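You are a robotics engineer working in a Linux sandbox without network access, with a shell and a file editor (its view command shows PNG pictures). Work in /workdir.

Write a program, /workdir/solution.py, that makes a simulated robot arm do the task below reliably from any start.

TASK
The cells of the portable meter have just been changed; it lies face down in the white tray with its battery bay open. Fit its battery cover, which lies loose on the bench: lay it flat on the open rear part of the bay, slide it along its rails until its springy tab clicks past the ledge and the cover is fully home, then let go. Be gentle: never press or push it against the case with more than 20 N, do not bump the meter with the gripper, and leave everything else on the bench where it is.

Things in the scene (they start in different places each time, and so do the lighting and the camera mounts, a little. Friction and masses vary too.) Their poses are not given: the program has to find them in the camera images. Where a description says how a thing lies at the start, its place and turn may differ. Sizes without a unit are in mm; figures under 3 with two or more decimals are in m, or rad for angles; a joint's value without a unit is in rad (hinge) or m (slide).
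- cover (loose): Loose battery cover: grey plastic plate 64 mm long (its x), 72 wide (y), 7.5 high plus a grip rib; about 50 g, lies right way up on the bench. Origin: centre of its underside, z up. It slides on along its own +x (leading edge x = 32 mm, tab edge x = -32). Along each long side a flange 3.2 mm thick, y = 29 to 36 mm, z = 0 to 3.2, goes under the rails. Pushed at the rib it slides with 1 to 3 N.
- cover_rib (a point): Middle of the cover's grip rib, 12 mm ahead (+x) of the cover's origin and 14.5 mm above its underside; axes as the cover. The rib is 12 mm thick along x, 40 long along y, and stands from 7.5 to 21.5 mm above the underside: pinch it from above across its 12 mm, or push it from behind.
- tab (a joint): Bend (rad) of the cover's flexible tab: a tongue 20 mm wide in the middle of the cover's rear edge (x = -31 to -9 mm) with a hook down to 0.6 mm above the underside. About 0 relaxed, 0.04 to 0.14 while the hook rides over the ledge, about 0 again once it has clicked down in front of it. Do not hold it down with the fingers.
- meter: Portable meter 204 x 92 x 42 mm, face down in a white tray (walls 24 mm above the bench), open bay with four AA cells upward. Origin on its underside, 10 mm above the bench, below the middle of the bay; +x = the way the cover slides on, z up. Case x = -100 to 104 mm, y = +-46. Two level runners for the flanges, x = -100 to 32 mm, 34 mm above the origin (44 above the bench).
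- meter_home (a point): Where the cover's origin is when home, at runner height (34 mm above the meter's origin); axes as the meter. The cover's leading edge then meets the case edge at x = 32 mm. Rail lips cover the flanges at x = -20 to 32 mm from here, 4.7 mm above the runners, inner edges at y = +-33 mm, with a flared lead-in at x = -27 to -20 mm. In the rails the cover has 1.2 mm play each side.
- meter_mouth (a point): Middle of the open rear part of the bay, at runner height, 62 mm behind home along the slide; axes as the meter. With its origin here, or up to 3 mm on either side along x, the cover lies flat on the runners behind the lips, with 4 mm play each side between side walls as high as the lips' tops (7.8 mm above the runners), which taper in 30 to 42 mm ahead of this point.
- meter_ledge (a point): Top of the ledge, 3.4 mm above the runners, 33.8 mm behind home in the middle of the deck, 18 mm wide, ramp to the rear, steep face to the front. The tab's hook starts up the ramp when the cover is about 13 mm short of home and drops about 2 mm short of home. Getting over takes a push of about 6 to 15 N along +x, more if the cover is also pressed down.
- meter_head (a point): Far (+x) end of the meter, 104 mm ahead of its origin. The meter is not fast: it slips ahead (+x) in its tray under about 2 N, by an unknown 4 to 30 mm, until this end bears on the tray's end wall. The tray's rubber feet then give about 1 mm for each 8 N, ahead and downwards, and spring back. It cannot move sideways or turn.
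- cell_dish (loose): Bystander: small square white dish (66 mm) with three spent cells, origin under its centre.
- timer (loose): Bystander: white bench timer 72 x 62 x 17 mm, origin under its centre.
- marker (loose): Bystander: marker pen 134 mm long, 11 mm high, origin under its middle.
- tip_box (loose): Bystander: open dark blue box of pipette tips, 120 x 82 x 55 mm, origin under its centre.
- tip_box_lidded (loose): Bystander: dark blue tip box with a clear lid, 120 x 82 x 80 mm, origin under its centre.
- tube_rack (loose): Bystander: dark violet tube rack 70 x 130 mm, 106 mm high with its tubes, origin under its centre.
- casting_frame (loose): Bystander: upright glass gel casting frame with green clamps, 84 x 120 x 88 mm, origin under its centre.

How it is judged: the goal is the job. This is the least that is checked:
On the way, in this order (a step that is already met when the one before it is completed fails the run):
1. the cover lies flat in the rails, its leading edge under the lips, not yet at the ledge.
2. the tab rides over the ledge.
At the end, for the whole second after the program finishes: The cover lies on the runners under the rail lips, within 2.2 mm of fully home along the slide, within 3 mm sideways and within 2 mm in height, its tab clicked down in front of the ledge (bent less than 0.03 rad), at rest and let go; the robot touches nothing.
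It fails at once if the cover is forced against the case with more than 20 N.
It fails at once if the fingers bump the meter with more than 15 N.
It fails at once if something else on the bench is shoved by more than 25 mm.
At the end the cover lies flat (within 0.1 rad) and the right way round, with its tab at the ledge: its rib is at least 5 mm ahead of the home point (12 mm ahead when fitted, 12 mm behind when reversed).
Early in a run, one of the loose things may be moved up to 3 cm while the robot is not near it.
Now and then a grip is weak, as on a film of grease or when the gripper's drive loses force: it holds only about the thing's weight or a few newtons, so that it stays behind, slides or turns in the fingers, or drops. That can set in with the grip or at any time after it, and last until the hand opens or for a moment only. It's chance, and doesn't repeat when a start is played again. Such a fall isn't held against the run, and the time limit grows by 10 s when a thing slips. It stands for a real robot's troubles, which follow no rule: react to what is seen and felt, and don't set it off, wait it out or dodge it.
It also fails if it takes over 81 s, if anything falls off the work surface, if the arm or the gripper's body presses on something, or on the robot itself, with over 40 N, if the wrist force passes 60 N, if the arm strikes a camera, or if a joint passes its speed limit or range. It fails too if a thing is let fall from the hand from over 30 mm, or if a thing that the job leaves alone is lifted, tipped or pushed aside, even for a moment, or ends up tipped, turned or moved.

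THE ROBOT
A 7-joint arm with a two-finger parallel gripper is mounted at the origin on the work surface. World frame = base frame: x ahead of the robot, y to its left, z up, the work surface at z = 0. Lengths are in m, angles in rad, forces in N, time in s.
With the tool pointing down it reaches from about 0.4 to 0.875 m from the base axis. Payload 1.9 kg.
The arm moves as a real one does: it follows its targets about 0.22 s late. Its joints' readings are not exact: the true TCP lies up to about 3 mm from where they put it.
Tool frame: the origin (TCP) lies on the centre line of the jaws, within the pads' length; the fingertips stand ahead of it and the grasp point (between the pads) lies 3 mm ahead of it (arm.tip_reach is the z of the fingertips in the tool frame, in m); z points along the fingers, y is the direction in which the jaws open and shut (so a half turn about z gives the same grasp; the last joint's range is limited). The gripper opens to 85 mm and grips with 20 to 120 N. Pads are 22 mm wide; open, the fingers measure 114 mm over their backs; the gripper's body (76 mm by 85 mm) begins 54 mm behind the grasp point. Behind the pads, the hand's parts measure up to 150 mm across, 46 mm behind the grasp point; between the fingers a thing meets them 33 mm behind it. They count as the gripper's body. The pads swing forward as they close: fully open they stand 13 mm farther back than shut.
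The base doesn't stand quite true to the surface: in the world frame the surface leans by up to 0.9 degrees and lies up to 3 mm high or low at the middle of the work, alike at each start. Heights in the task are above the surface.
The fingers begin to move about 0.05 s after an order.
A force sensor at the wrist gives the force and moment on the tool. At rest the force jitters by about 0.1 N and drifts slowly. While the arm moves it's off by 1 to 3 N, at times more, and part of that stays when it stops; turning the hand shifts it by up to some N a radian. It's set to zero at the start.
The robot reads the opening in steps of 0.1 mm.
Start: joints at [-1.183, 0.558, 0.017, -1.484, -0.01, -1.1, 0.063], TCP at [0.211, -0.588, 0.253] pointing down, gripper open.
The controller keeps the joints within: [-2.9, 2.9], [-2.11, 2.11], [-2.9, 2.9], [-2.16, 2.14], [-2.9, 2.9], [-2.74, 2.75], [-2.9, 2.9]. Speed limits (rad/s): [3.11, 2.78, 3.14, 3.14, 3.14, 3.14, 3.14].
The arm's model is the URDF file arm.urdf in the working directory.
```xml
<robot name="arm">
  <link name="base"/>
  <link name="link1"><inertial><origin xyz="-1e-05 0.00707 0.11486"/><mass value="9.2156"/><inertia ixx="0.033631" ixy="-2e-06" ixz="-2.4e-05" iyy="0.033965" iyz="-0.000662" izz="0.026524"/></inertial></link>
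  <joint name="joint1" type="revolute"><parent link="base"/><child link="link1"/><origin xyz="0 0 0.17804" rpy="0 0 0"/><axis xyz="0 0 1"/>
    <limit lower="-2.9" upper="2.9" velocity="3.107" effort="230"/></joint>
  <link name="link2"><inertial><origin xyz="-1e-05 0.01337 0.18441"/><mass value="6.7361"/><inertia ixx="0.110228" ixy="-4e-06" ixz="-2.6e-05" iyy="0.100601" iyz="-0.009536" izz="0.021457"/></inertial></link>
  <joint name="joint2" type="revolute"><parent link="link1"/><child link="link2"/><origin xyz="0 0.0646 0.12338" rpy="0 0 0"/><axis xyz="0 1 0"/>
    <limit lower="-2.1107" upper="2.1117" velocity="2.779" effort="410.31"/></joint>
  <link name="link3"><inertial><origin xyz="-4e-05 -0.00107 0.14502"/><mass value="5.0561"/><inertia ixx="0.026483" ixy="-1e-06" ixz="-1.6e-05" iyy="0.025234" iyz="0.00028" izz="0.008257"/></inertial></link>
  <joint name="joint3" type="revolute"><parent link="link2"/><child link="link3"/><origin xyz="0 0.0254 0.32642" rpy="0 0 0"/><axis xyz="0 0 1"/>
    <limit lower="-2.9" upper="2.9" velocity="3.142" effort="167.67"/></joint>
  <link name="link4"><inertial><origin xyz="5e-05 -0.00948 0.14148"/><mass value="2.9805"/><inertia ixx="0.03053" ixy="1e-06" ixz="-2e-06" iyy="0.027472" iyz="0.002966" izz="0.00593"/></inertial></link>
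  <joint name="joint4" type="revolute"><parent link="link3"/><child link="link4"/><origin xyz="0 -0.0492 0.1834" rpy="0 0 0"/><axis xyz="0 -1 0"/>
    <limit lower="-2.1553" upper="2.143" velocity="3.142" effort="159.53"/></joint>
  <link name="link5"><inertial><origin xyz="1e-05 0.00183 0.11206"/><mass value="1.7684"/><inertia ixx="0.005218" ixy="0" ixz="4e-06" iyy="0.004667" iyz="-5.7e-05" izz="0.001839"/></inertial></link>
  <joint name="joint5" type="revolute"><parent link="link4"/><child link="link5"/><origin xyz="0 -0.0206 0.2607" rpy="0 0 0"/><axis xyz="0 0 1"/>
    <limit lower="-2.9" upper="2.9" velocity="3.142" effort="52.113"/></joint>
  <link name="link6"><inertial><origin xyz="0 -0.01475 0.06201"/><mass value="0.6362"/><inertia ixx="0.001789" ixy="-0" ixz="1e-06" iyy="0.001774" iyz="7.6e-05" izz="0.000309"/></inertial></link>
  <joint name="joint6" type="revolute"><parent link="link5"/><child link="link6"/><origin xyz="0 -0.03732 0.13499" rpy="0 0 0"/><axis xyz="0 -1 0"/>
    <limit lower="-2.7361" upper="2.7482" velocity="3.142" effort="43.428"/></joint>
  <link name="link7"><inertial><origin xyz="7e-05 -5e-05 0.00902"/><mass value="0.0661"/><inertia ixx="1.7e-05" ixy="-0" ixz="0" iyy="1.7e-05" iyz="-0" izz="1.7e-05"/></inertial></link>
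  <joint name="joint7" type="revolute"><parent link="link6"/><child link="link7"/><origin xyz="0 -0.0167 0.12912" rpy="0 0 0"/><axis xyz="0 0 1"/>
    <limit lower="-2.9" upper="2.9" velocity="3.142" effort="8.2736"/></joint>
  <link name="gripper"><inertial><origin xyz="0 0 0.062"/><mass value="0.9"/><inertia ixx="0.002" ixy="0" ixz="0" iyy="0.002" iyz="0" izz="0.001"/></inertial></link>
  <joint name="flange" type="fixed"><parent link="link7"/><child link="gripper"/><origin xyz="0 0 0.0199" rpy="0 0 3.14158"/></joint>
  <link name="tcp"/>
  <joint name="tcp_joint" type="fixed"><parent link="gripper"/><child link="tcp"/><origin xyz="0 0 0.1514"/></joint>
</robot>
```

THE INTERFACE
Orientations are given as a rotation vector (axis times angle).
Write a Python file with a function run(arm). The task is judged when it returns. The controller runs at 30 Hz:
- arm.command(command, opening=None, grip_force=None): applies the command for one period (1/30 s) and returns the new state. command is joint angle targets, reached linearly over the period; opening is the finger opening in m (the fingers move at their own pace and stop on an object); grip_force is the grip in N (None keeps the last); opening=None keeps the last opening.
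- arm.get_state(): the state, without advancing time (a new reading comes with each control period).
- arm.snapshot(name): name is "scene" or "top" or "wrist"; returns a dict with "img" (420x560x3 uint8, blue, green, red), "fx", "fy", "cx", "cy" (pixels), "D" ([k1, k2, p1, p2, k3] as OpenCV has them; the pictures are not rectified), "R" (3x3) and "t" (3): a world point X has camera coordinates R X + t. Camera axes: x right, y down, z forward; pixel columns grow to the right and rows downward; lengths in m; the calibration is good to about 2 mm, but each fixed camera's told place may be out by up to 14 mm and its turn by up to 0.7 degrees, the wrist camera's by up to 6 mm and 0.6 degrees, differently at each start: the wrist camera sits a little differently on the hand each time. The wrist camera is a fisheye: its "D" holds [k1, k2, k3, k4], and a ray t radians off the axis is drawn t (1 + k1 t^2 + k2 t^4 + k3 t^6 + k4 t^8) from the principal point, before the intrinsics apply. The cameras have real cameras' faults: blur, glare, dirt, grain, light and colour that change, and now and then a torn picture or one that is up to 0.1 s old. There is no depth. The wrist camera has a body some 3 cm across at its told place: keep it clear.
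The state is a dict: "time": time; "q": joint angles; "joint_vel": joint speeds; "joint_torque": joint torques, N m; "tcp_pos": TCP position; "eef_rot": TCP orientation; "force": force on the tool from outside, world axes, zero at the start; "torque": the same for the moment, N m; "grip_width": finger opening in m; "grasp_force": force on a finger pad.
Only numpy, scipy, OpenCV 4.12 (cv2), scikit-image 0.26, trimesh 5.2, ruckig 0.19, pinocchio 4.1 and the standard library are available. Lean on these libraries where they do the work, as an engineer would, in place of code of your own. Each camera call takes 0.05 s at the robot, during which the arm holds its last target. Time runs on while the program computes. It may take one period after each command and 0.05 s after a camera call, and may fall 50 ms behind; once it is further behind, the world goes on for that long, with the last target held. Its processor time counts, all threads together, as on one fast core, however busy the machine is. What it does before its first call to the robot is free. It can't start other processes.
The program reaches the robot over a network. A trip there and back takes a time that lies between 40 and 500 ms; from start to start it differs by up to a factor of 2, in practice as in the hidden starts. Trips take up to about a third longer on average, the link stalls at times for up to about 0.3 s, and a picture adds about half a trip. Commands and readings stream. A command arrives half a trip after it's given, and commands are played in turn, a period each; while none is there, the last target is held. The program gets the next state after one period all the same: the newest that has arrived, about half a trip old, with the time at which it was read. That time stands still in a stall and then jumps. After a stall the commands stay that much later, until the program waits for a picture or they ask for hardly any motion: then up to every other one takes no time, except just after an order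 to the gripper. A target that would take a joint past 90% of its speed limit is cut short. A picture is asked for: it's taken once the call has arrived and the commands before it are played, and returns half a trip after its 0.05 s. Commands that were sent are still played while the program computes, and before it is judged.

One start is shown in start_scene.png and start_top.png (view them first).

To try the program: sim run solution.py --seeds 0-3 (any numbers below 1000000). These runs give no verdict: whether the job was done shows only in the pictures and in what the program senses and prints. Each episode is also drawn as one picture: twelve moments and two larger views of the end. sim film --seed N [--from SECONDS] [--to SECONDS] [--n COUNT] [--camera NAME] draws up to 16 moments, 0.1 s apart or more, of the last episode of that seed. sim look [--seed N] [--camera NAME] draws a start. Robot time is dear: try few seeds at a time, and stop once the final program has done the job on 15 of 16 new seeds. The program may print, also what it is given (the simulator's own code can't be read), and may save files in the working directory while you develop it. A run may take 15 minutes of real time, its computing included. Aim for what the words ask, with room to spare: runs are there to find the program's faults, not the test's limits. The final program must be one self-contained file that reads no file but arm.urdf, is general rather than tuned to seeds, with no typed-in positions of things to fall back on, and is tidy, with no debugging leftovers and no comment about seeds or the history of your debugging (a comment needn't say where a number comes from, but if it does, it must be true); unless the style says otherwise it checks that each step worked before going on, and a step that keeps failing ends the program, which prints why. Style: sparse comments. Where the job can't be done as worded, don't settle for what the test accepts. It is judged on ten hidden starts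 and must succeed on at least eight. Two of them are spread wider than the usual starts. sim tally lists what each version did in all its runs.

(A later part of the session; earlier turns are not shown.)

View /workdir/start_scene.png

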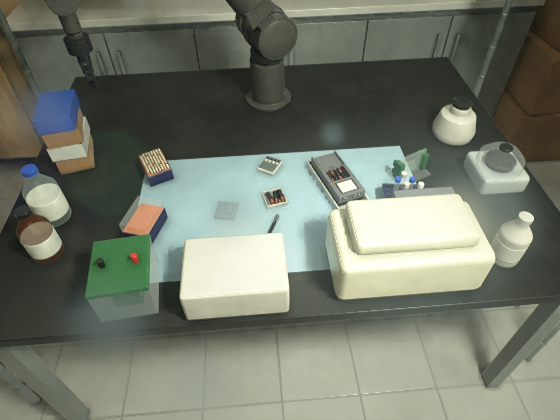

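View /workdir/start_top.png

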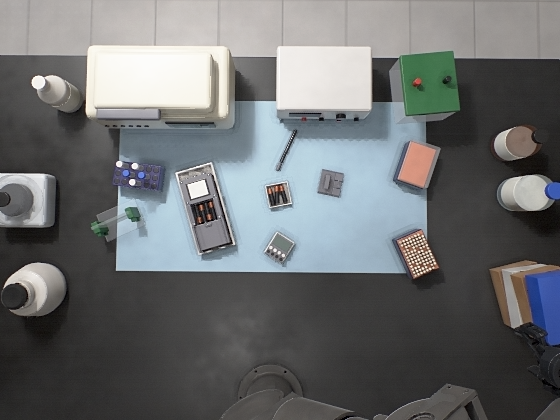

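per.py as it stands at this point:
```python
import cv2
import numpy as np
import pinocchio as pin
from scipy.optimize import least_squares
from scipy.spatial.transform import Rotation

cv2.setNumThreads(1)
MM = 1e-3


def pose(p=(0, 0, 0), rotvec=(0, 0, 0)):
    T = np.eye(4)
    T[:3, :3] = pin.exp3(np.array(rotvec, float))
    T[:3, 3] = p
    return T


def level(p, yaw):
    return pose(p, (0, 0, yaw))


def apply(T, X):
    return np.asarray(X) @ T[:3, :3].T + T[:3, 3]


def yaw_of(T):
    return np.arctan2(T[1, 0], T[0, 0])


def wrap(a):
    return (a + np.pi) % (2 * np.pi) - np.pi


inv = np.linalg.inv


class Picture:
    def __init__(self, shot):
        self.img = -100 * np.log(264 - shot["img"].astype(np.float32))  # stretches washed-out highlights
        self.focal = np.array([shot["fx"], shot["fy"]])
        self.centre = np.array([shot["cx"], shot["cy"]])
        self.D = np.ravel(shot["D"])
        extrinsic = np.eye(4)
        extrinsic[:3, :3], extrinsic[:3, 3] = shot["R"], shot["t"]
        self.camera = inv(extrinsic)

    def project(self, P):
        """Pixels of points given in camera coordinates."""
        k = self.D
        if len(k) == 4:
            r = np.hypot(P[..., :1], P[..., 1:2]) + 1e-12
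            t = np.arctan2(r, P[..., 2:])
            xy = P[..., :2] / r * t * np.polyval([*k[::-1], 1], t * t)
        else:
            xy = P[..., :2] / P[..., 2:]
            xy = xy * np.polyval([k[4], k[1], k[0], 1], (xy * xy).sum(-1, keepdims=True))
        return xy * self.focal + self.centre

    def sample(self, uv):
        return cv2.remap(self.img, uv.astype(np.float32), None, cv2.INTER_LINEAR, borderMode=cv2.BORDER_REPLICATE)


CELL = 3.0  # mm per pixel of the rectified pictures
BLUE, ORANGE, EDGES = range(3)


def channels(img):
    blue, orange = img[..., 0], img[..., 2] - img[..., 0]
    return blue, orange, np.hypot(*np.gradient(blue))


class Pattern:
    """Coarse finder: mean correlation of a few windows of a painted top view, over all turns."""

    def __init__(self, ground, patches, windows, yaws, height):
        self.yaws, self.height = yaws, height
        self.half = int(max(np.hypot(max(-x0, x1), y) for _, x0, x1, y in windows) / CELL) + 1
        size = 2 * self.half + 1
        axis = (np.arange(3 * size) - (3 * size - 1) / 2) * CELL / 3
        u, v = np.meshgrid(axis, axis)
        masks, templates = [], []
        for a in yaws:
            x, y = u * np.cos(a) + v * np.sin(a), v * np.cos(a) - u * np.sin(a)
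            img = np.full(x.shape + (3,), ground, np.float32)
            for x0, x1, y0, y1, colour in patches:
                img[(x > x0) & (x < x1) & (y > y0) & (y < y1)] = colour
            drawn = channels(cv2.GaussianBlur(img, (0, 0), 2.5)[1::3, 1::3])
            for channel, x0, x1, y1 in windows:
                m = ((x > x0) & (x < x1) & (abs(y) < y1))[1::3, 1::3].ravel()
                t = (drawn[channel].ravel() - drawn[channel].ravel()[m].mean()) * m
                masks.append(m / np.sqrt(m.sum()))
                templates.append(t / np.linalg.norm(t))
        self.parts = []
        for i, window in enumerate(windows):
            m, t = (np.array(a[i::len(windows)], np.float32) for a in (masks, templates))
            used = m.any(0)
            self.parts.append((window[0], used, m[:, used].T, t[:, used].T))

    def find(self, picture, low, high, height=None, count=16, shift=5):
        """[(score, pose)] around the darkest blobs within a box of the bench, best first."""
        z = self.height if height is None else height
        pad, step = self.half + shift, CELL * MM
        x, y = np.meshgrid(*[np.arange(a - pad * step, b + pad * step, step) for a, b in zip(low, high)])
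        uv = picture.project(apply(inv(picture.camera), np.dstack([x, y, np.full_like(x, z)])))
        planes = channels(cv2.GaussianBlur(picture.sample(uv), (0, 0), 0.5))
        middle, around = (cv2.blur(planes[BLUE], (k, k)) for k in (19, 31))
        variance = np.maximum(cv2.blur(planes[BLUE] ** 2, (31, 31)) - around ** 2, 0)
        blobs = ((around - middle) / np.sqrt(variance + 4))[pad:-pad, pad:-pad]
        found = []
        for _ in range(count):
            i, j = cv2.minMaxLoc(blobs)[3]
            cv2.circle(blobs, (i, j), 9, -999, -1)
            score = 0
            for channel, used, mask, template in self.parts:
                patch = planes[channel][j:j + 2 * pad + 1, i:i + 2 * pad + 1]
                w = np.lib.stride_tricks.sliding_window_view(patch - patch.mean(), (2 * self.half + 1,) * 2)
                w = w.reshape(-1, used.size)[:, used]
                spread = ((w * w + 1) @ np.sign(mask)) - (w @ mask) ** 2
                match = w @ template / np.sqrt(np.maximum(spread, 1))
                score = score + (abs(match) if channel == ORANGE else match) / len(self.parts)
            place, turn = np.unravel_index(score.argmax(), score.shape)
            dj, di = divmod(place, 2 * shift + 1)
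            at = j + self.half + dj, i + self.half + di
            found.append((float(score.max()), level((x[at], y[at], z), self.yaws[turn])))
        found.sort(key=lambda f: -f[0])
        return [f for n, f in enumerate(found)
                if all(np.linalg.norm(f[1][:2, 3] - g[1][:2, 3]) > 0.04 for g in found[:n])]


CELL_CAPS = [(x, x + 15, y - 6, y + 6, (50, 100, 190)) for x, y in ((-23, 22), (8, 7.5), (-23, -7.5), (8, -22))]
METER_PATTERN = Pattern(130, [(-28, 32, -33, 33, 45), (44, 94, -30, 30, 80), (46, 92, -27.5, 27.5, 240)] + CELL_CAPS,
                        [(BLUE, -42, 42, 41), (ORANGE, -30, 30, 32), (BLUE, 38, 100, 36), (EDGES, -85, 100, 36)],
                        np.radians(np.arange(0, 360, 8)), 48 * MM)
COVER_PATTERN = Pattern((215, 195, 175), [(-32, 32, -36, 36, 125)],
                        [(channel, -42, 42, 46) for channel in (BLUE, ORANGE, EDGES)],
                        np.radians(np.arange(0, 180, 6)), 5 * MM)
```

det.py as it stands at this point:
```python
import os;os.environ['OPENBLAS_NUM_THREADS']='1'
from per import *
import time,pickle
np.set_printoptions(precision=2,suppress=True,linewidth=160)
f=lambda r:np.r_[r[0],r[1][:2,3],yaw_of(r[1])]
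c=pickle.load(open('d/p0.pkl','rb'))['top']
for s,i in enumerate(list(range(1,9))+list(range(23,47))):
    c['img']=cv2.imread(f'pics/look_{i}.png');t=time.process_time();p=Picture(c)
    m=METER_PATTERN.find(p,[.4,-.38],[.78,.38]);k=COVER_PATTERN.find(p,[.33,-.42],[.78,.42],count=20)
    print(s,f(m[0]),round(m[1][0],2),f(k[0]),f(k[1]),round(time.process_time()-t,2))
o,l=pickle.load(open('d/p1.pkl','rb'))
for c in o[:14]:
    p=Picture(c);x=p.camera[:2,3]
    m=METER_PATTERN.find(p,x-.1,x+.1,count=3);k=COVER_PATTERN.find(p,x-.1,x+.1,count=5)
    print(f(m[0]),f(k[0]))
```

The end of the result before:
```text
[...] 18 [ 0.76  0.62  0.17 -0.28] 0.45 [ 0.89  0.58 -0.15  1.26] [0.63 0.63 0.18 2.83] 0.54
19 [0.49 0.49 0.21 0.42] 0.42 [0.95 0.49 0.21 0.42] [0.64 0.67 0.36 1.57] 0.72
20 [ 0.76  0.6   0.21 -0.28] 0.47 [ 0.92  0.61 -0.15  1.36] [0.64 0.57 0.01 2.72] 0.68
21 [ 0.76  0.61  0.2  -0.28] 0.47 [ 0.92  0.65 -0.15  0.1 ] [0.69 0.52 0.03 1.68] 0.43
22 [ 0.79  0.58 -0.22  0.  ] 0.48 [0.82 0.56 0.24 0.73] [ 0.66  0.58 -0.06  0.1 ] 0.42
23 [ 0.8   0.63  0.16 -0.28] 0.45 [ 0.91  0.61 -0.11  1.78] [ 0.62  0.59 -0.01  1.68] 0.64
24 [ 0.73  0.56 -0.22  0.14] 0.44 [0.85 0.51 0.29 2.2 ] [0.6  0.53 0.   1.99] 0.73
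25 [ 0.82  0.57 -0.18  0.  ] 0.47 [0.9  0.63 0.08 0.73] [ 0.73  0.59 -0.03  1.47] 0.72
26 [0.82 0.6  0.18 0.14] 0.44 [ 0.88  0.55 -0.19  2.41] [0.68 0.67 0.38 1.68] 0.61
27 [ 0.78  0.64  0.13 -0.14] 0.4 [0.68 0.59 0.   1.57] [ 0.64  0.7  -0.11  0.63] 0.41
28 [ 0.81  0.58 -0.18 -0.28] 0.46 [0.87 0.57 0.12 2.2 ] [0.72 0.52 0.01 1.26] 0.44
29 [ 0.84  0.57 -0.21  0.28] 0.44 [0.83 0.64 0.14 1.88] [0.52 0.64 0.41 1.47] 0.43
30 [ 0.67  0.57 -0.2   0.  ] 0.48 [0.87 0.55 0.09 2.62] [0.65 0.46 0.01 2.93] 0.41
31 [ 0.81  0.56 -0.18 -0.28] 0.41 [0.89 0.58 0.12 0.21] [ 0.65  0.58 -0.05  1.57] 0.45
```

```bash
cd /workdir; python - <<'E'
s=open('per.py').read()
a=s.index("        middle, around");b=s.index("        found = []")
s=s[:a]+"        blobs = self.cue(planes)[pad:-pad, pad:-pad].copy()\n"+s[b:]
s=s.replace("windows, yaws, height):\n        self.yaws, self.height = yaws, height","windows, cue, yaws, height):\n        self.cue, self.yaws, self.height = cue, yaws, height")
s=s.replace("class Pattern:",'''def dark_blobs(planes):
    middle, around = (cv2.blur(planes[BLUE], (k, k)) for k in (19, 31))
    variance = np.maximum(cv2.blur(planes[BLUE] ** 2, (31, 31)) - around ** 2, 0)
    return (around - middle) / np.sqrt(variance + 4)


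def orange_spots(planes):
    spots = cv2.GaussianBlur(planes[ORANGE], (0, 0), 1.5) - cv2.GaussianBlur(planes[ORANGE], (0, 0), 3)
    return cv2.GaussianBlur(abs(spots), (0, 0), 7)


class Pattern:''')
s=s.replace("np.radians(np.arange(0, 360, 8))","orange_spots, np.radians(np.arange(0, 360, 8))").replace("np.radians(np.arange(0, 180, 6))","dark_blobs, np.radians(np.arange(0, 180, 6))")
open('per.py','w').write(s)
E
python det.py | cut -c1-36 | paste - - -
python - <<'E'
from per import *
import pickle,glob
I=[]
for f,k,k2 in [('d/p1.pkl',8,12),('d/p2_-4420.pkl',1,7),('d/p2_-478.pkl',1,7)]:
  o=pickle.load(open(f,'rb'))[0];row=[]
  for c in o[k],o[k2]:
    p=Picture(c);s=c['s'];T=inv(p.camera)@pose(s['tcp_pos'],s['eef_rot']);w=s['grip_width']*500
    im=cv2.resize(((c['img'][215:285,195:345]/255)**.7*255).astype('u1'),None,fx=6,fy=6,interpolation=cv2.INTER_CUBIC)
    z=9 if w>40 else 21
    for g in(1,-1):
        X=np.array([[-11,w,z-25],[-11,w,z],[11,w,z],[11,w,z-25],[11,w+7,z-25],[11,w+7,z],[11,w,z]])*[1,g,1]*MM
        uv=(p.project(apply(T,X))-[195,215]+.5)*6-.5;cv2.polylines(im,[uv.astype('i4')],False,(0,0,255))
    row.append(im);print(inv(T)[:3,3])
  I.append(np.hstack(row))
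cv2.imwrite('m.png',np.vstack(I))
E
```

View /workdir/m.png

```text
0 [ 0.41  0.6  -0.02 -1.68] 0.3 [0.8	1 [ 0.42  0.53  0.02 -1.54] 0.3 [0.9	2 [ 0.4   0.57 -0.03 -1.26] 0.36 [0.
3 [0.39 0.59 0.   0.14] 0.27 [0.68 0	4 [0.46 0.53 0.13 0.56] 0.29 [0.9  0	5 [ 0.39  0.57 -0.01 -0.56] 0.33 [ 0
6 [ 0.41  0.56  0.03 -0.56] 0.34 [ 0	7 [ 0.41  0.53  0.01 -2.79] 0.26 [0.	8 [0.42 0.53 0.03 3.07] 0.39 [ 0.85 
9 [0.78 0.61 0.21 0.14] 0.37 [ 0.87 	10 [ 0.42  0.55  0.   -1.4 ] 0.34 [0	11 [ 0.61  0.55 -0.2  -0.28] 0.35 [0
12 [ 0.33  0.7  -0.36  2.79] 0.31 [ 	13 [ 0.72  0.61  0.19 -0.14] 0.38 [ 	14 [ 0.4   0.62 -0.02  1.82] 0.38 [ 
15 [0.76 0.58 0.17 0.  ] 0.39 [ 0.9 	16 [ 0.73  0.58 -0.21 -0.14] 0.41 [0	17 [ 0.38  0.59 -0.02 -0.7 ] 0.3 [0.
18 [ 0.76  0.62  0.17 -0.28] 0.42 [ 	19 [ 0.37  0.69 -0.34 -1.54] 0.37 [0	20 [ 0.37  0.68 -0.36 -2.09] 0.36 [ 
21 [ 0.76  0.61  0.2  -0.28] 0.41 [ 	22 [ 0.41  0.57 -0.05 -2.79] 0.34 [0	23 [ 0.8   0.63  0.16 -0.28] 0.45 [ 
24 [ 0.73  0.56 -0.22  0.14] 0.41 [0	25 [ 0.45  0.59 -0.02 -1.54] 0.31 [0	26 [0.44 0.54 0.01 1.82] 0.31 [ 0.88
27 [ 0.4   0.6   0.01 -3.07] 0.32 [0	28 [0.46 0.52 0.01 1.68] 0.36 [0.87 	29 [ 0.33  0.62 -0.37 -1.68] 0.3 [0.
30 [ 0.39  0.67 -0.37  2.79] 0.36 [0	31 [ 0.38  0.58 -0.05  1.68] 0.33 [0	[ 0.86  0.6  -0.21 -0.28] [ 0.56  0.
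[ 0.82  0.6  -0.21 -0.28] [ 0.51  0.	[ 0.79  0.6  -0.21 -0.28] [ 0.42  0.	[ 0.67  0.6  -0.21 -0.28] [ 0.54  0.
[ 0.84  0.6  -0.2  -0.28] [ 0.49  0.	[ 0.77  0.6  -0.2  -0.28] [ 0.44  0.	[ 0.82  0.6  -0.2  -0.28] [ 0.49  0.
[ 0.64  0.6  -0.2  -0.28] [ 0.46  0.	[0.44 0.63 0.39 0.14] [0.42 0.59 0.2	[0.39 0.64 0.37 0.14] [0.61 0.59 0.2
[0.2  0.74 0.24 0.  ] [0.56 0.59 0.2	[0.4  0.64 0.39 0.14] [0.71 0.59 0.2	[0.4  0.64 0.39 0.14] [0.72 0.59 0.2
[0.4  0.64 0.39 0.14] [0.7  0.59 0.2		
[ 0.06888799  0.0139627  -0.12082074]
[ 0.06875386  0.01325333 -0.12033858]
[ 0.06287775  0.01575289 -0.11970515]
[ 0.06854634  0.01347924 -0.12000321]
[ 0.06847078  0.0140526  -0.12066933]
[ 0.06794524  0.01402889 -0.12023421]
```

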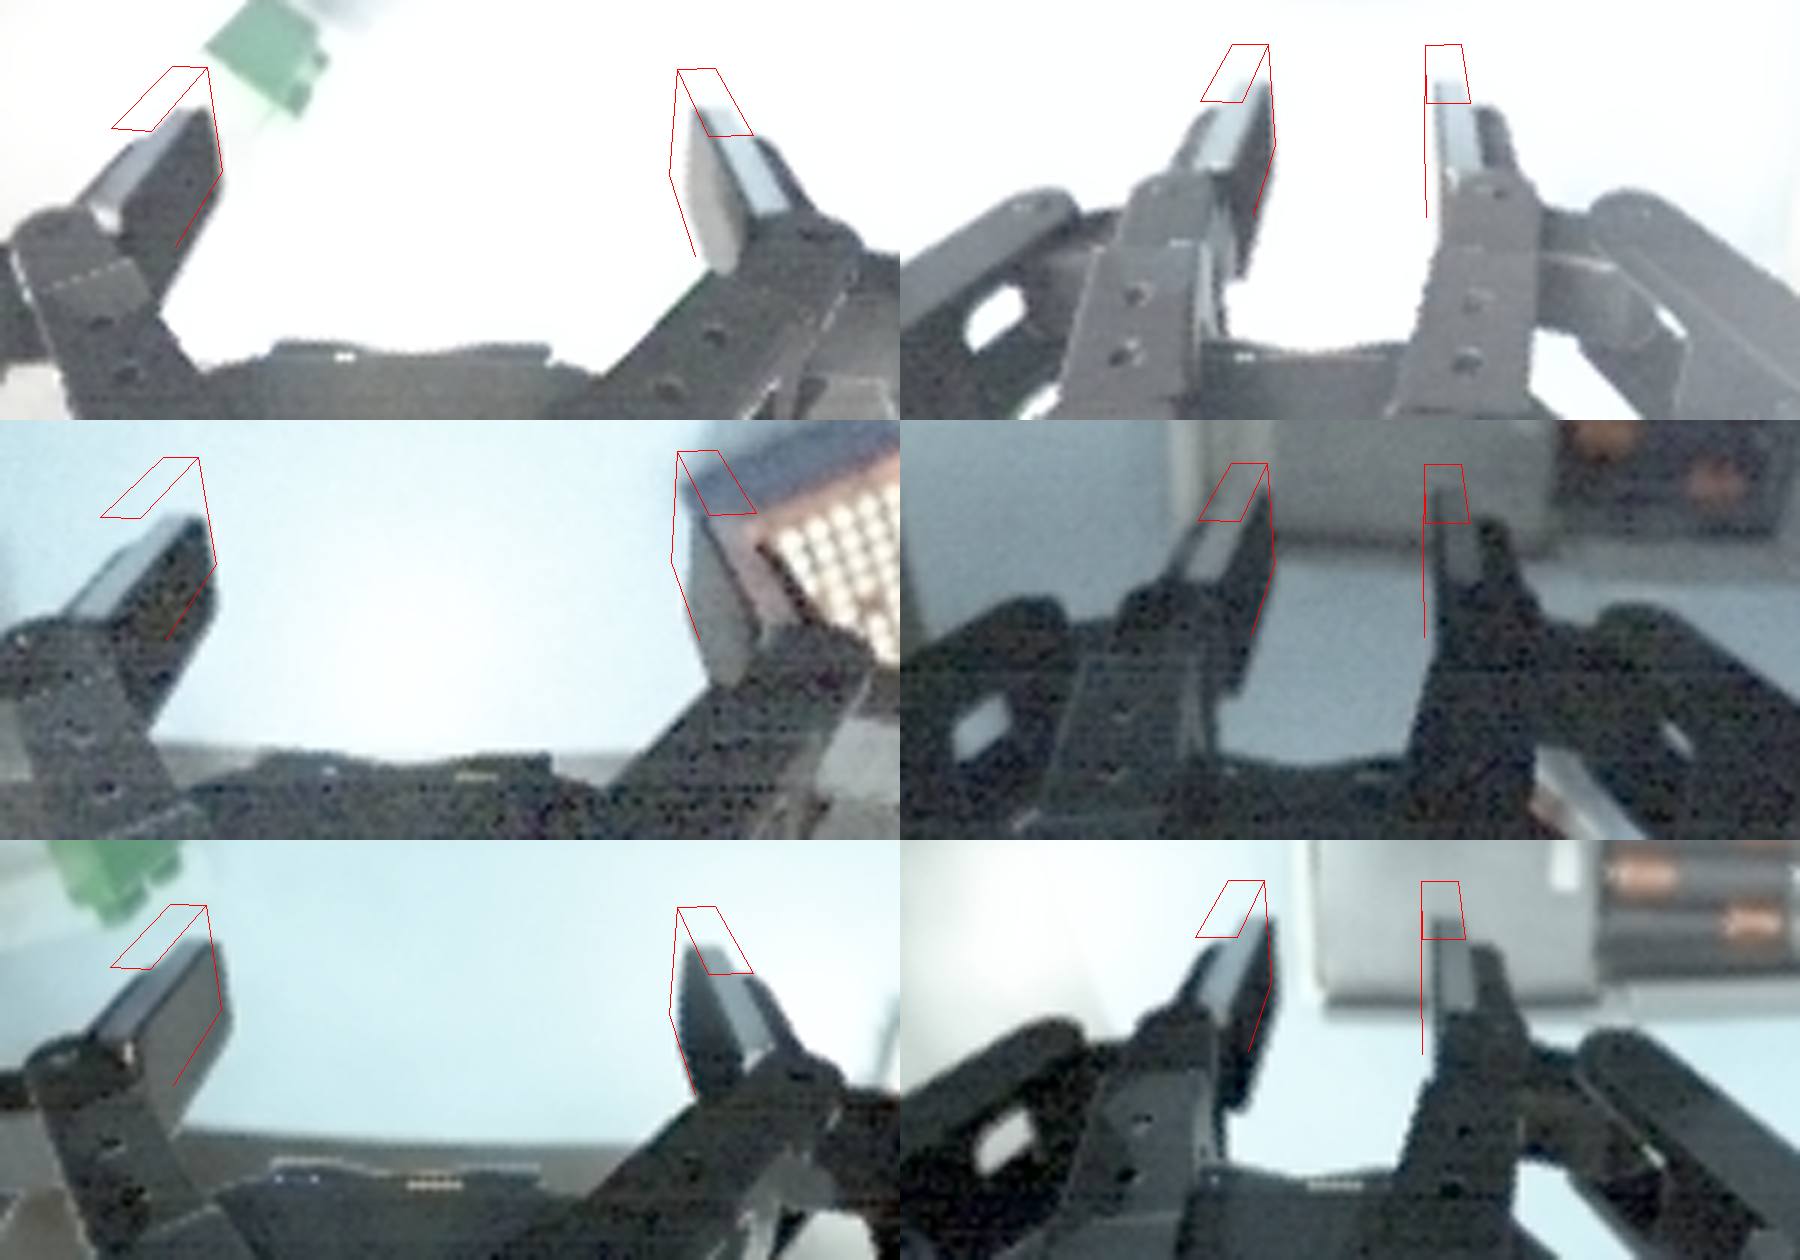

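```bash
cd /workdir; python - <<'E'
s=open('per.py').read()
a=s.index("        blobs = self.cue");b=s.index("            score = 0")
s=s[:a]+'''        cue = self.cue(planes)[pad:-pad, pad:-pad]
        found = []
        for j, i in peak_local_max(cue, min_distance=4, num_peaks=count, exclude_border=False):
'''+s[b:]
s=s.replace("import Rotation\n","import Rotation\nfrom skimage.feature import peak_local_max\n")
open('per.py','w').write(s)
E
python det.py | head -32|cut -c1-90
cat >> det2.py <<'E'
from per import *
import per,pickle
c=pickle.load(open('d/p0.pkl','rb'))['top']
I=[]
for i in (1,3,26,29):
    c['img']=cv2.imread(f'pics/look_{i}.png');p=Picture(c)
    def cue(pl):
        r=orange_spots(pl);I.append(np.hstack([cv2.normalize(a,None,0,255,cv2.NORM_MINMAX) for a in (pl[0],pl[1],r,dark_blobs(pl))]));return r
    METER_PATTERN.cue=cue;METER_PATTERN.find(p,[.4,-.38],[.78,.38])
cv2.imwrite('m.png',np.vstack([np.hstack(I[:2]),np.hstack(I[2:])]))
E
python det2.py
```

View /workdir/m.png

```text
0 [ 0.86  0.6  -0.2  -0.28] 0.41 [0.81 0.6  0.29 1.68] [ 0.65  0.6  -0.03  2.93] 0.43
1 [ 0.85  0.6  -0.18  0.14] 0.45 [0.92 0.59 0.12 0.21] [0.73 0.53 0.02 1.36] 0.46
2 [ 0.59  0.57 -0.19 -0.28] 0.43 [0.88 0.64 0.17 2.62] [0.66 0.66 0.32 1.36] 0.47
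3 [ 0.84  0.56 -0.23  0.  ] 0.37 [0.68 0.68 0.14 1.88] [ 0.67  0.59 -0.01  0.  ] 0.38
4 [ 0.77  0.58 -0.19  0.  ] 0.46 [0.9  0.54 0.13 0.52] [ 0.58  0.55 -0.01  1.78] 0.45
5 [ 0.78  0.56  0.18 -0.14] 0.45 [ 0.9   0.53 -0.19  1.15] [ 0.62  0.57 -0.02  0.21] 0.48
6 [ 0.41  0.56  0.03 -0.56] 0.32 [ 0.87  0.61 -0.23  1.68] [0.67 0.56 0.03 2.2 ] 0.46
7 [ 0.5   0.57  0.21 -1.54] 0.34 [0.89 0.58 0.22 1.57] [ 0.64  0.53 -0.    1.78] 0.47
8 [0.85 0.59 0.19 0.14] 0.42 [ 0.85  0.55 -0.15  0.94] [0.62 0.59 0.2  0.1 ] 0.43
9 [0.78 0.61 0.21 0.14] 0.39 [ 0.87  0.52 -0.1   1.15] [ 0.6   0.43 -0.01  1.68] 0.47
10 [ 0.83  0.63 -0.17 -0.28] 0.47 [0.91 0.51 0.23 1.99] [ 0.71  0.55 -0.01  0.21] 0.43
11 [ 0.61  0.55 -0.2  -0.28] 0.41 [0.89 0.61 0.18 1.05] [ 0.55  0.47 -0.2   2.83] 0.44
12 [ 0.76  0.55  0.2  -0.14] 0.46 [ 0.9   0.64 -0.07  2.09] [0.67 0.55 0.03 2.72] 0.44
13 [ 0.72  0.61  0.19 -0.14] 0.48 [ 0.91  0.62 -0.13  1.88] [0.67 0.65 0.38 1.47] 0.42
14 [0.78 0.61 0.21 0.28] 0.4 [ 0.87  0.64 -0.25  1.26] [ 0.67  0.61 -0.02  1.36] 0.42
15 [0.76 0.58 0.17 0.  ] 0.47 [ 0.9   0.65 -0.31  0.84] [ 0.61  0.57 -0.05  1.57] 0.48
16 [ 0.73  0.58 -0.21 -0.14] 0.44 [0.92 0.41 0.29 2.09] [ 0.65  0.54 -0.01  0.1 ] 0.44
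17 [ 0.85  0.6  -0.23 -0.14] 0.47 [0.92 0.52 0.07 0.  ] [ 0.64  0.59 -0.03  0.42] 0.5
18 [ 0.76  0.62  0.17 -0.28] 0.42 [ 0.89  0.58 -0.15  1.26] [0.63 0.63 0.18 2.83] 0.45
19 [ 0.68  0.57 -0.16 -0.28] 0.45 [0.95 0.49 0.21 0.42] [0.64 0.67 0.36 1.57] 0.46
20 [ 0.76  0.6   0.21 -0.28] 0.45 [ 0.92  0.61 -0.15  1.36] [0.64 0.57 0.01 2.72] 0.44
21 [ 0.76  0.61  0.2  -0.28] 0.43 [ 0.92  0.65 -0.15  0.1 ] [0.69 0.52 0.03 1.68] 0.46
22 [ 0.79  0.58 -0.22  0.  ] 0.33 [0.82 0.56 0.24 0.73] [ 0.66  0.58 -0.06  0.1 ] 0.45
23 [ 0.8   0.63  0.16 -0.28] 0.44 [ 0.91  0.61 -0.11  1.78] [ 0.62  0.59 -0.01  1.68] 0.45
24 [ 0.73  0.56 -0.22  0.14] 0.41 [0.85 0.51 0.29 2.2 ] [0.6  0.53 0.   1.99] 0.45
25 [ 0.43  0.6  -0.03 -3.07] 0.3 [0.9  0.63 0.08 0.73] [ 0.73  0.59 -0.03  1.47] 0.46
26 [0.39 0.55 0.01 1.68] 0.38 [ 0.88  0.55 -0.19  2.41] [0.68 0.67 0.38 1.68] 0.43
27 [ 0.78  0.64  0.13 -0.14] 0.4 [0.68 0.59 0.   1.57] [ 0.64  0.7  -0.11  0.63] 0.45
28 [0.46 0.52 0.01 1.68] 0.45 [0.87 0.57 0.12 2.2 ] [0.72 0.52 0.01 1.26] 0.48
29 [ 0.44  0.63  0.14 -1.26] 0.4 [0.83 0.64 0.14 1.88] [0.52 0.64 0.41 1.47] 0.52
30 [ 0.67  0.57 -0.2   0.  ] 0.44 [0.87 0.55 0.09 2.62] [0.65 0.46 0.01 2.93] 0.52
31 [ 0.38  0.58 -0.05  1.68] 0.38 [0.89 0.58 0.12 0.21] [ 0.65  0.58 -0.05  1.57] 0.53
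[ WARN:0@2.095] global loadsave.cpp:1063 imwrite_ Unsupported depth image for selected encoder is fallbacked to CV_8U.
```

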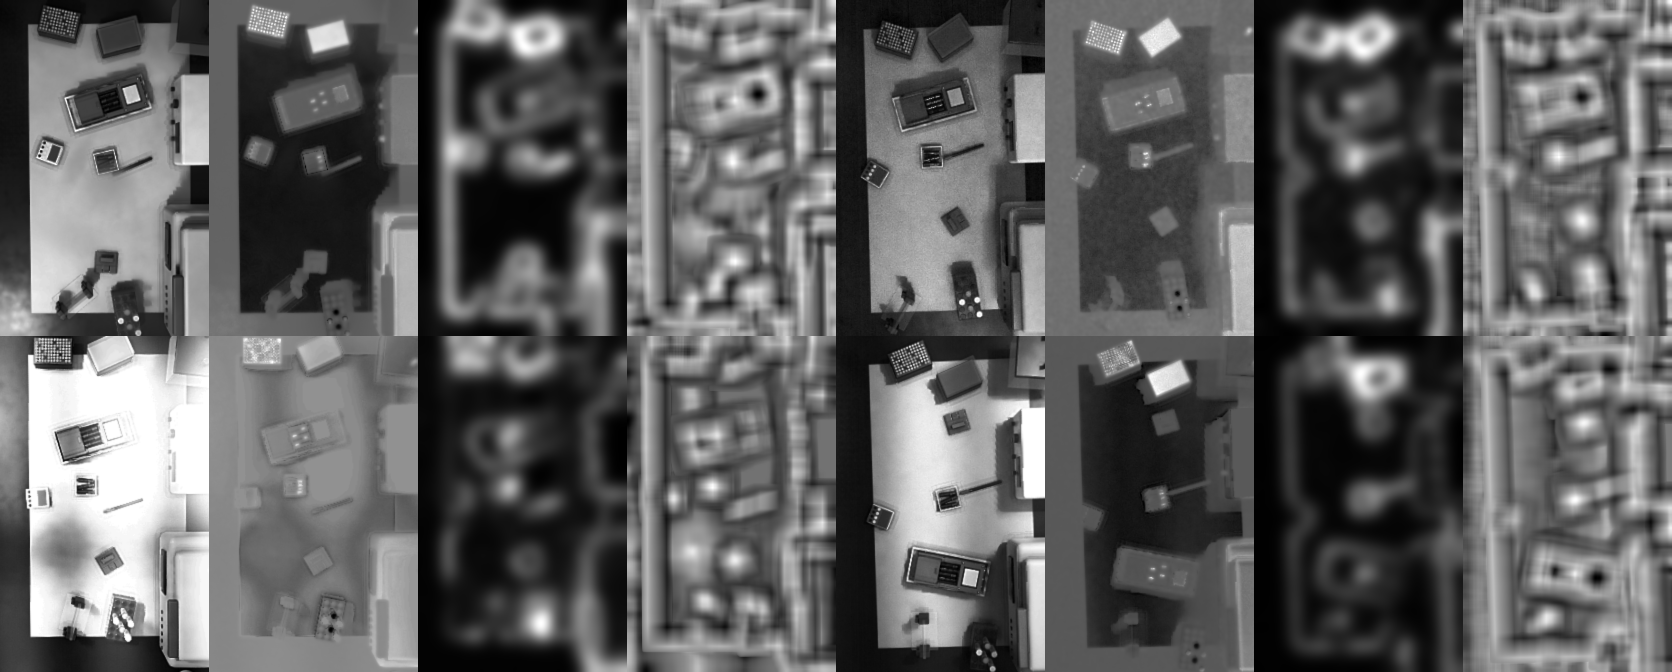

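```bash
cd /workdir; python - <<'E'
s=open('per.py').read()
a=s.index("def dark_blobs");b=s.index("CELL_CAPS")
s=s[:a]+'''class Pattern:
    """Coarse finder: mean correlation of a few windows of a painted top view, over all places and turns."""

    def __init__(self, ground, patches, windows, yaws, height):
        self.yaws, self.height = yaws, height
        self.half = int(max(np.hypot(max(-x0, x1), y) for _, x0, x1, y in windows) / CELL) + 1
        size = 3 * (2 * self.half + 1)
        u, v = np.meshgrid(*[(np.arange(size) - size // 2) * CELL / 3] * 2)
        self.turns = []
        for a in yaws:
            x, y = u * np.cos(a) + v * np.sin(a), v * np.cos(a) - u * np.sin(a)
            img = np.full(x.shape + (3,), ground, np.float32)
            for x0, x1, y0, y1, colour in patches:
                img[(x > x0) & (x < x1) & (y > y0) & (y < y1)] = colour
            drawn = channels(cv2.GaussianBlur(img, (0, 0), 2.5)[1::3, 1::3])
            parts = []
            for channel, x0, x1, y1 in windows:
                mask = ((x > x0) & (x < x1) & (abs(y) < y1))[1::3, 1::3]
                template = (drawn[channel] - drawn[channel][mask].mean()) * mask
                template /= np.linalg.norm(template) * np.sqrt(mask.sum())
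                parts.append((channel, np.float32(mask / mask.sum()), template))
            self.turns.append(parts)

    def find(self, picture, low, high, height=None):
        """[(score, pose)] within a box of the bench, best first."""
        z = self.height if height is None else height
        pad, step = self.half, CELL * MM
        x, y = np.meshgrid(*[np.arange(a - pad * step, b + pad * step, step) for a, b in zip(low, high)])
        uv = picture.project(apply(inv(picture.camera), np.dstack([x, y, np.full_like(x, z)])))
        planes = [p - p.mean() for p in channels(cv2.GaussianBlur(picture.sample(uv), (0, 0), 0.5))]
        shape = [fft.next_fast_len(n, real=True) for n in x.shape]
        spectra = [fft.rfft2([p, p, p * p], shape) for p in planes]
        rows, columns = np.subtract(x.shape, 2 * pad)
        scores = np.zeros((len(self.turns), rows, columns))
        for score, parts in zip(scores, self.turns):
            for channel, mask, template in parts:
                kernels = fft.rfft2([template, mask], shape).conj()[[0, 1, 1]]
                product, mean, square = fft.irfft2(spectra[channel] * kernels, shape)[:, :rows, :columns]
                match = product / np.sqrt(np.maximum(square - mean ** 2, 0) + 1)
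                score += (abs(match) if channel == ORANGE else match) / len(parts)
        peaks = peak_local_max(scores.max(0), min_distance=12, num_peaks=4, exclude_border=False)
        return [(scores[:, j, i].max(),
                 level((x[0, i + pad], y[j + pad, 0], z), self.yaws[scores[:, j, i].argmax()])) for j, i in peaks]


'''+s[b:]
s=s.replace("orange_spots, ","").replace("dark_blobs, ","").replace("from scipy.opt","from scipy import fft\nfrom scipy.opt")
open('per.py','w').write(s)
E
sed -i 's/,count=[0-9]*//g' det.py; python det.py
```

```text
0 [ 0.86  0.6  -0.2  -0.28] 0.46 [0.81 0.6  0.29 1.68] [ 0.65  0.6  -0.03  2.93] 1.69
1 [ 0.85  0.6  -0.18  0.14] 0.45 [0.92 0.59 0.12 0.21] [0.73 0.53 0.02 1.36] 1.57
2 [ 0.59  0.57 -0.19 -0.28] 0.48 [0.88 0.64 0.17 2.62] [0.66 0.66 0.32 1.36] 1.24
3 [ 0.84  0.56 -0.23  0.  ] 0.41 [0.68 0.68 0.14 1.88] [ 0.67  0.59 -0.01  0.  ] 2.04
4 [ 0.77  0.58 -0.19  0.  ] 0.47 [0.9  0.54 0.13 0.52] [ 0.58  0.55 -0.01  1.78] 1.21
5 [ 0.78  0.56  0.18 -0.14] 0.45 [ 0.9   0.53 -0.19  1.15] [ 0.62  0.57 -0.02  0.21] 1.35
6 [ 0.79  0.6   0.2  -0.14] 0.45 [ 0.87  0.61 -0.23  1.68] [0.67 0.56 0.03 2.2 ] 1.55
7 [ 0.81  0.59 -0.19 -0.28] 0.5 [0.89 0.58 0.22 1.57] [ 0.64  0.53 -0.    1.78] 1.49
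8 [0.85 0.59 0.19 0.14] 0.43 [ 0.85  0.55 -0.15  0.94] [0.62 0.59 0.2  0.1 ] 1.27
9 [0.78 0.61 0.21 0.14] 0.45 [ 0.87  0.52 -0.1   1.15] [ 0.6   0.43 -0.01  1.68] 1.49
10 [ 0.83  0.63 -0.17 -0.28] 0.47 [0.91 0.51 0.23 1.99] [ 0.71  0.55 -0.01  0.21] 1.39
11 [ 0.61  0.55 -0.2  -0.28] 0.45 [0.89 0.61 0.18 1.05] [ 0.55  0.47 -0.2   2.83] 1.28
12 [ 0.76  0.55  0.2  -0.14] 0.5 [ 0.9   0.64 -0.07  2.09] [0.67 0.55 0.03 2.72] 1.45
13 [ 0.72  0.61  0.19 -0.14] 0.48 [ 0.91  0.62 -0.13  1.88] [0.67 0.65 0.38 1.47] 1.7
14 [0.78 0.61 0.21 0.28] 0.43 [ 0.87  0.64 -0.25  1.26] [ 0.67  0.61 -0.02  1.36] 1.57
15 [0.76 0.58 0.17 0.  ] 0.47 [ 0.9   0.65 -0.31  0.84] [ 0.61  0.57 -0.05  1.57] 1.71
16 [ 0.73  0.58 -0.21 -0.14] 0.46 [0.92 0.41 0.29 2.09] [ 0.65  0.54 -0.01  0.1 ] 1.68
17 [ 0.85  0.6  -0.23 -0.14] 0.47 [0.92 0.52 0.07 0.  ] [ 0.64  0.59 -0.03  0.42] 1.26
18 [ 0.76  0.62  0.17 -0.28] 0.45 [ 0.89  0.58 -0.15  1.26] [0.63 0.63 0.18 2.83] 1.24
19 [ 0.68  0.57 -0.16 -0.28] 0.49 [0.95 0.49 0.21 0.42] [0.64 0.67 0.36 1.57] 1.17
20 [ 0.76  0.6   0.21 -0.28] 0.47 [ 0.92  0.61 -0.15  1.36] [0.64 0.57 0.01 2.72] 1.27
21 [ 0.76  0.61  0.2  -0.28] 0.47 [ 0.92  0.65 -0.15  0.1 ] [0.69 0.52 0.03 1.68] 1.28
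22 [ 0.79  0.58 -0.22  0.  ] 0.48 [0.82 0.56 0.24 0.73] [ 0.66  0.58 -0.06  0.1 ] 1.2
23 [ 0.8   0.63  0.16 -0.28] 0.45 [ 0.91  0.61 -0.11  1.78] [ 0.62  0.59 -0.01  1.68] 1.34
24 [ 0.73  0.56 -0.22  0.14] 0.44 [0.85 0.51 0.29 2.2 ] [0.6  0.53 0.   1.99] 1.31
25 [ 0.82  0.57 -0.18  0.  ] 0.47 [0.9  0.63 0.08 0.73] [ 0.73  0.59 -0.03  1.47] 1.25
26 [0.82 0.6  0.18 0.14] 0.44 [ 0.88  0.55 -0.19  2.41] [0.68 0.67 0.38 1.68] 1.32
27 [ 0.78  0.64  0.13 -0.14] 0.4 [0.68 0.59 0.   1.57] [ 0.64  0.7  -0.11  0.63] 1.17
28 [ 0.81  0.58 -0.18 -0.28] 0.46 [0.87 0.57 0.12 2.2 ] [0.72 0.52 0.01 1.26] 1.46
29 [ 0.84  0.57 -0.21  0.28] 0.44 [0.83 0.64 0.14 1.88] [0.52 0.64 0.41 1.47] 1.5
30 [ 0.67  0.57 -0.2   0.  ] 0.48 [0.87 0.55 0.09 2.62] [0.65 0.46 0.01 2.93] 1.36
31 [ 0.81  0.56 -0.18 -0.28] 0.41 [0.89 0.58 0.12 0.21] [ 0.65  0.58 -0.05  1.57] 1.08
[ 0.86  0.6  -0.21 -0.28] [ 0.56  0.6  -0.21  1.26]
[ 0.82  0.6  -0.21 -0.28] [ 0.51  0.6  -0.21  1.26]
[ 0.79  0.6  -0.21 -0.28] [ 0.42  0.59 -0.2   1.26]
[ 0.67  0.6  -0.21 -0.28] [ 0.53  0.59 -0.02  0.  ]
[ 0.84  0.6  -0.2  -0.28] [ 0.49  0.59 -0.19  1.26]
[ 0.77  0.6  -0.2  -0.28] [ 0.44  0.6  -0.21  1.26]
[ 0.82  0.6  -0.2  -0.28] [ 0.49  0.61 -0.18  1.26]
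[ 0.64  0.6  -0.2  -0.28] [ 0.44  0.62 -0.18  2.83]
[0.39 0.64 0.37 1.4 ] [0.42 0.59 0.27 1.68]
[0.41 0.65 0.37 2.93] [0.61 0.59 0.27 1.57]
[0.41 0.65 0.37 2.79] [0.56 0.59 0.28 1.57]
[0.45 0.65 0.38 2.79] [0.71 0.59 0.27 1.57]
[0.45 0.65 0.38 2.79] [0.72 0.59 0.27 1.57]
[0.45 0.65 0.38 2.79] [0.7  0.59 0.27 1.57]
```

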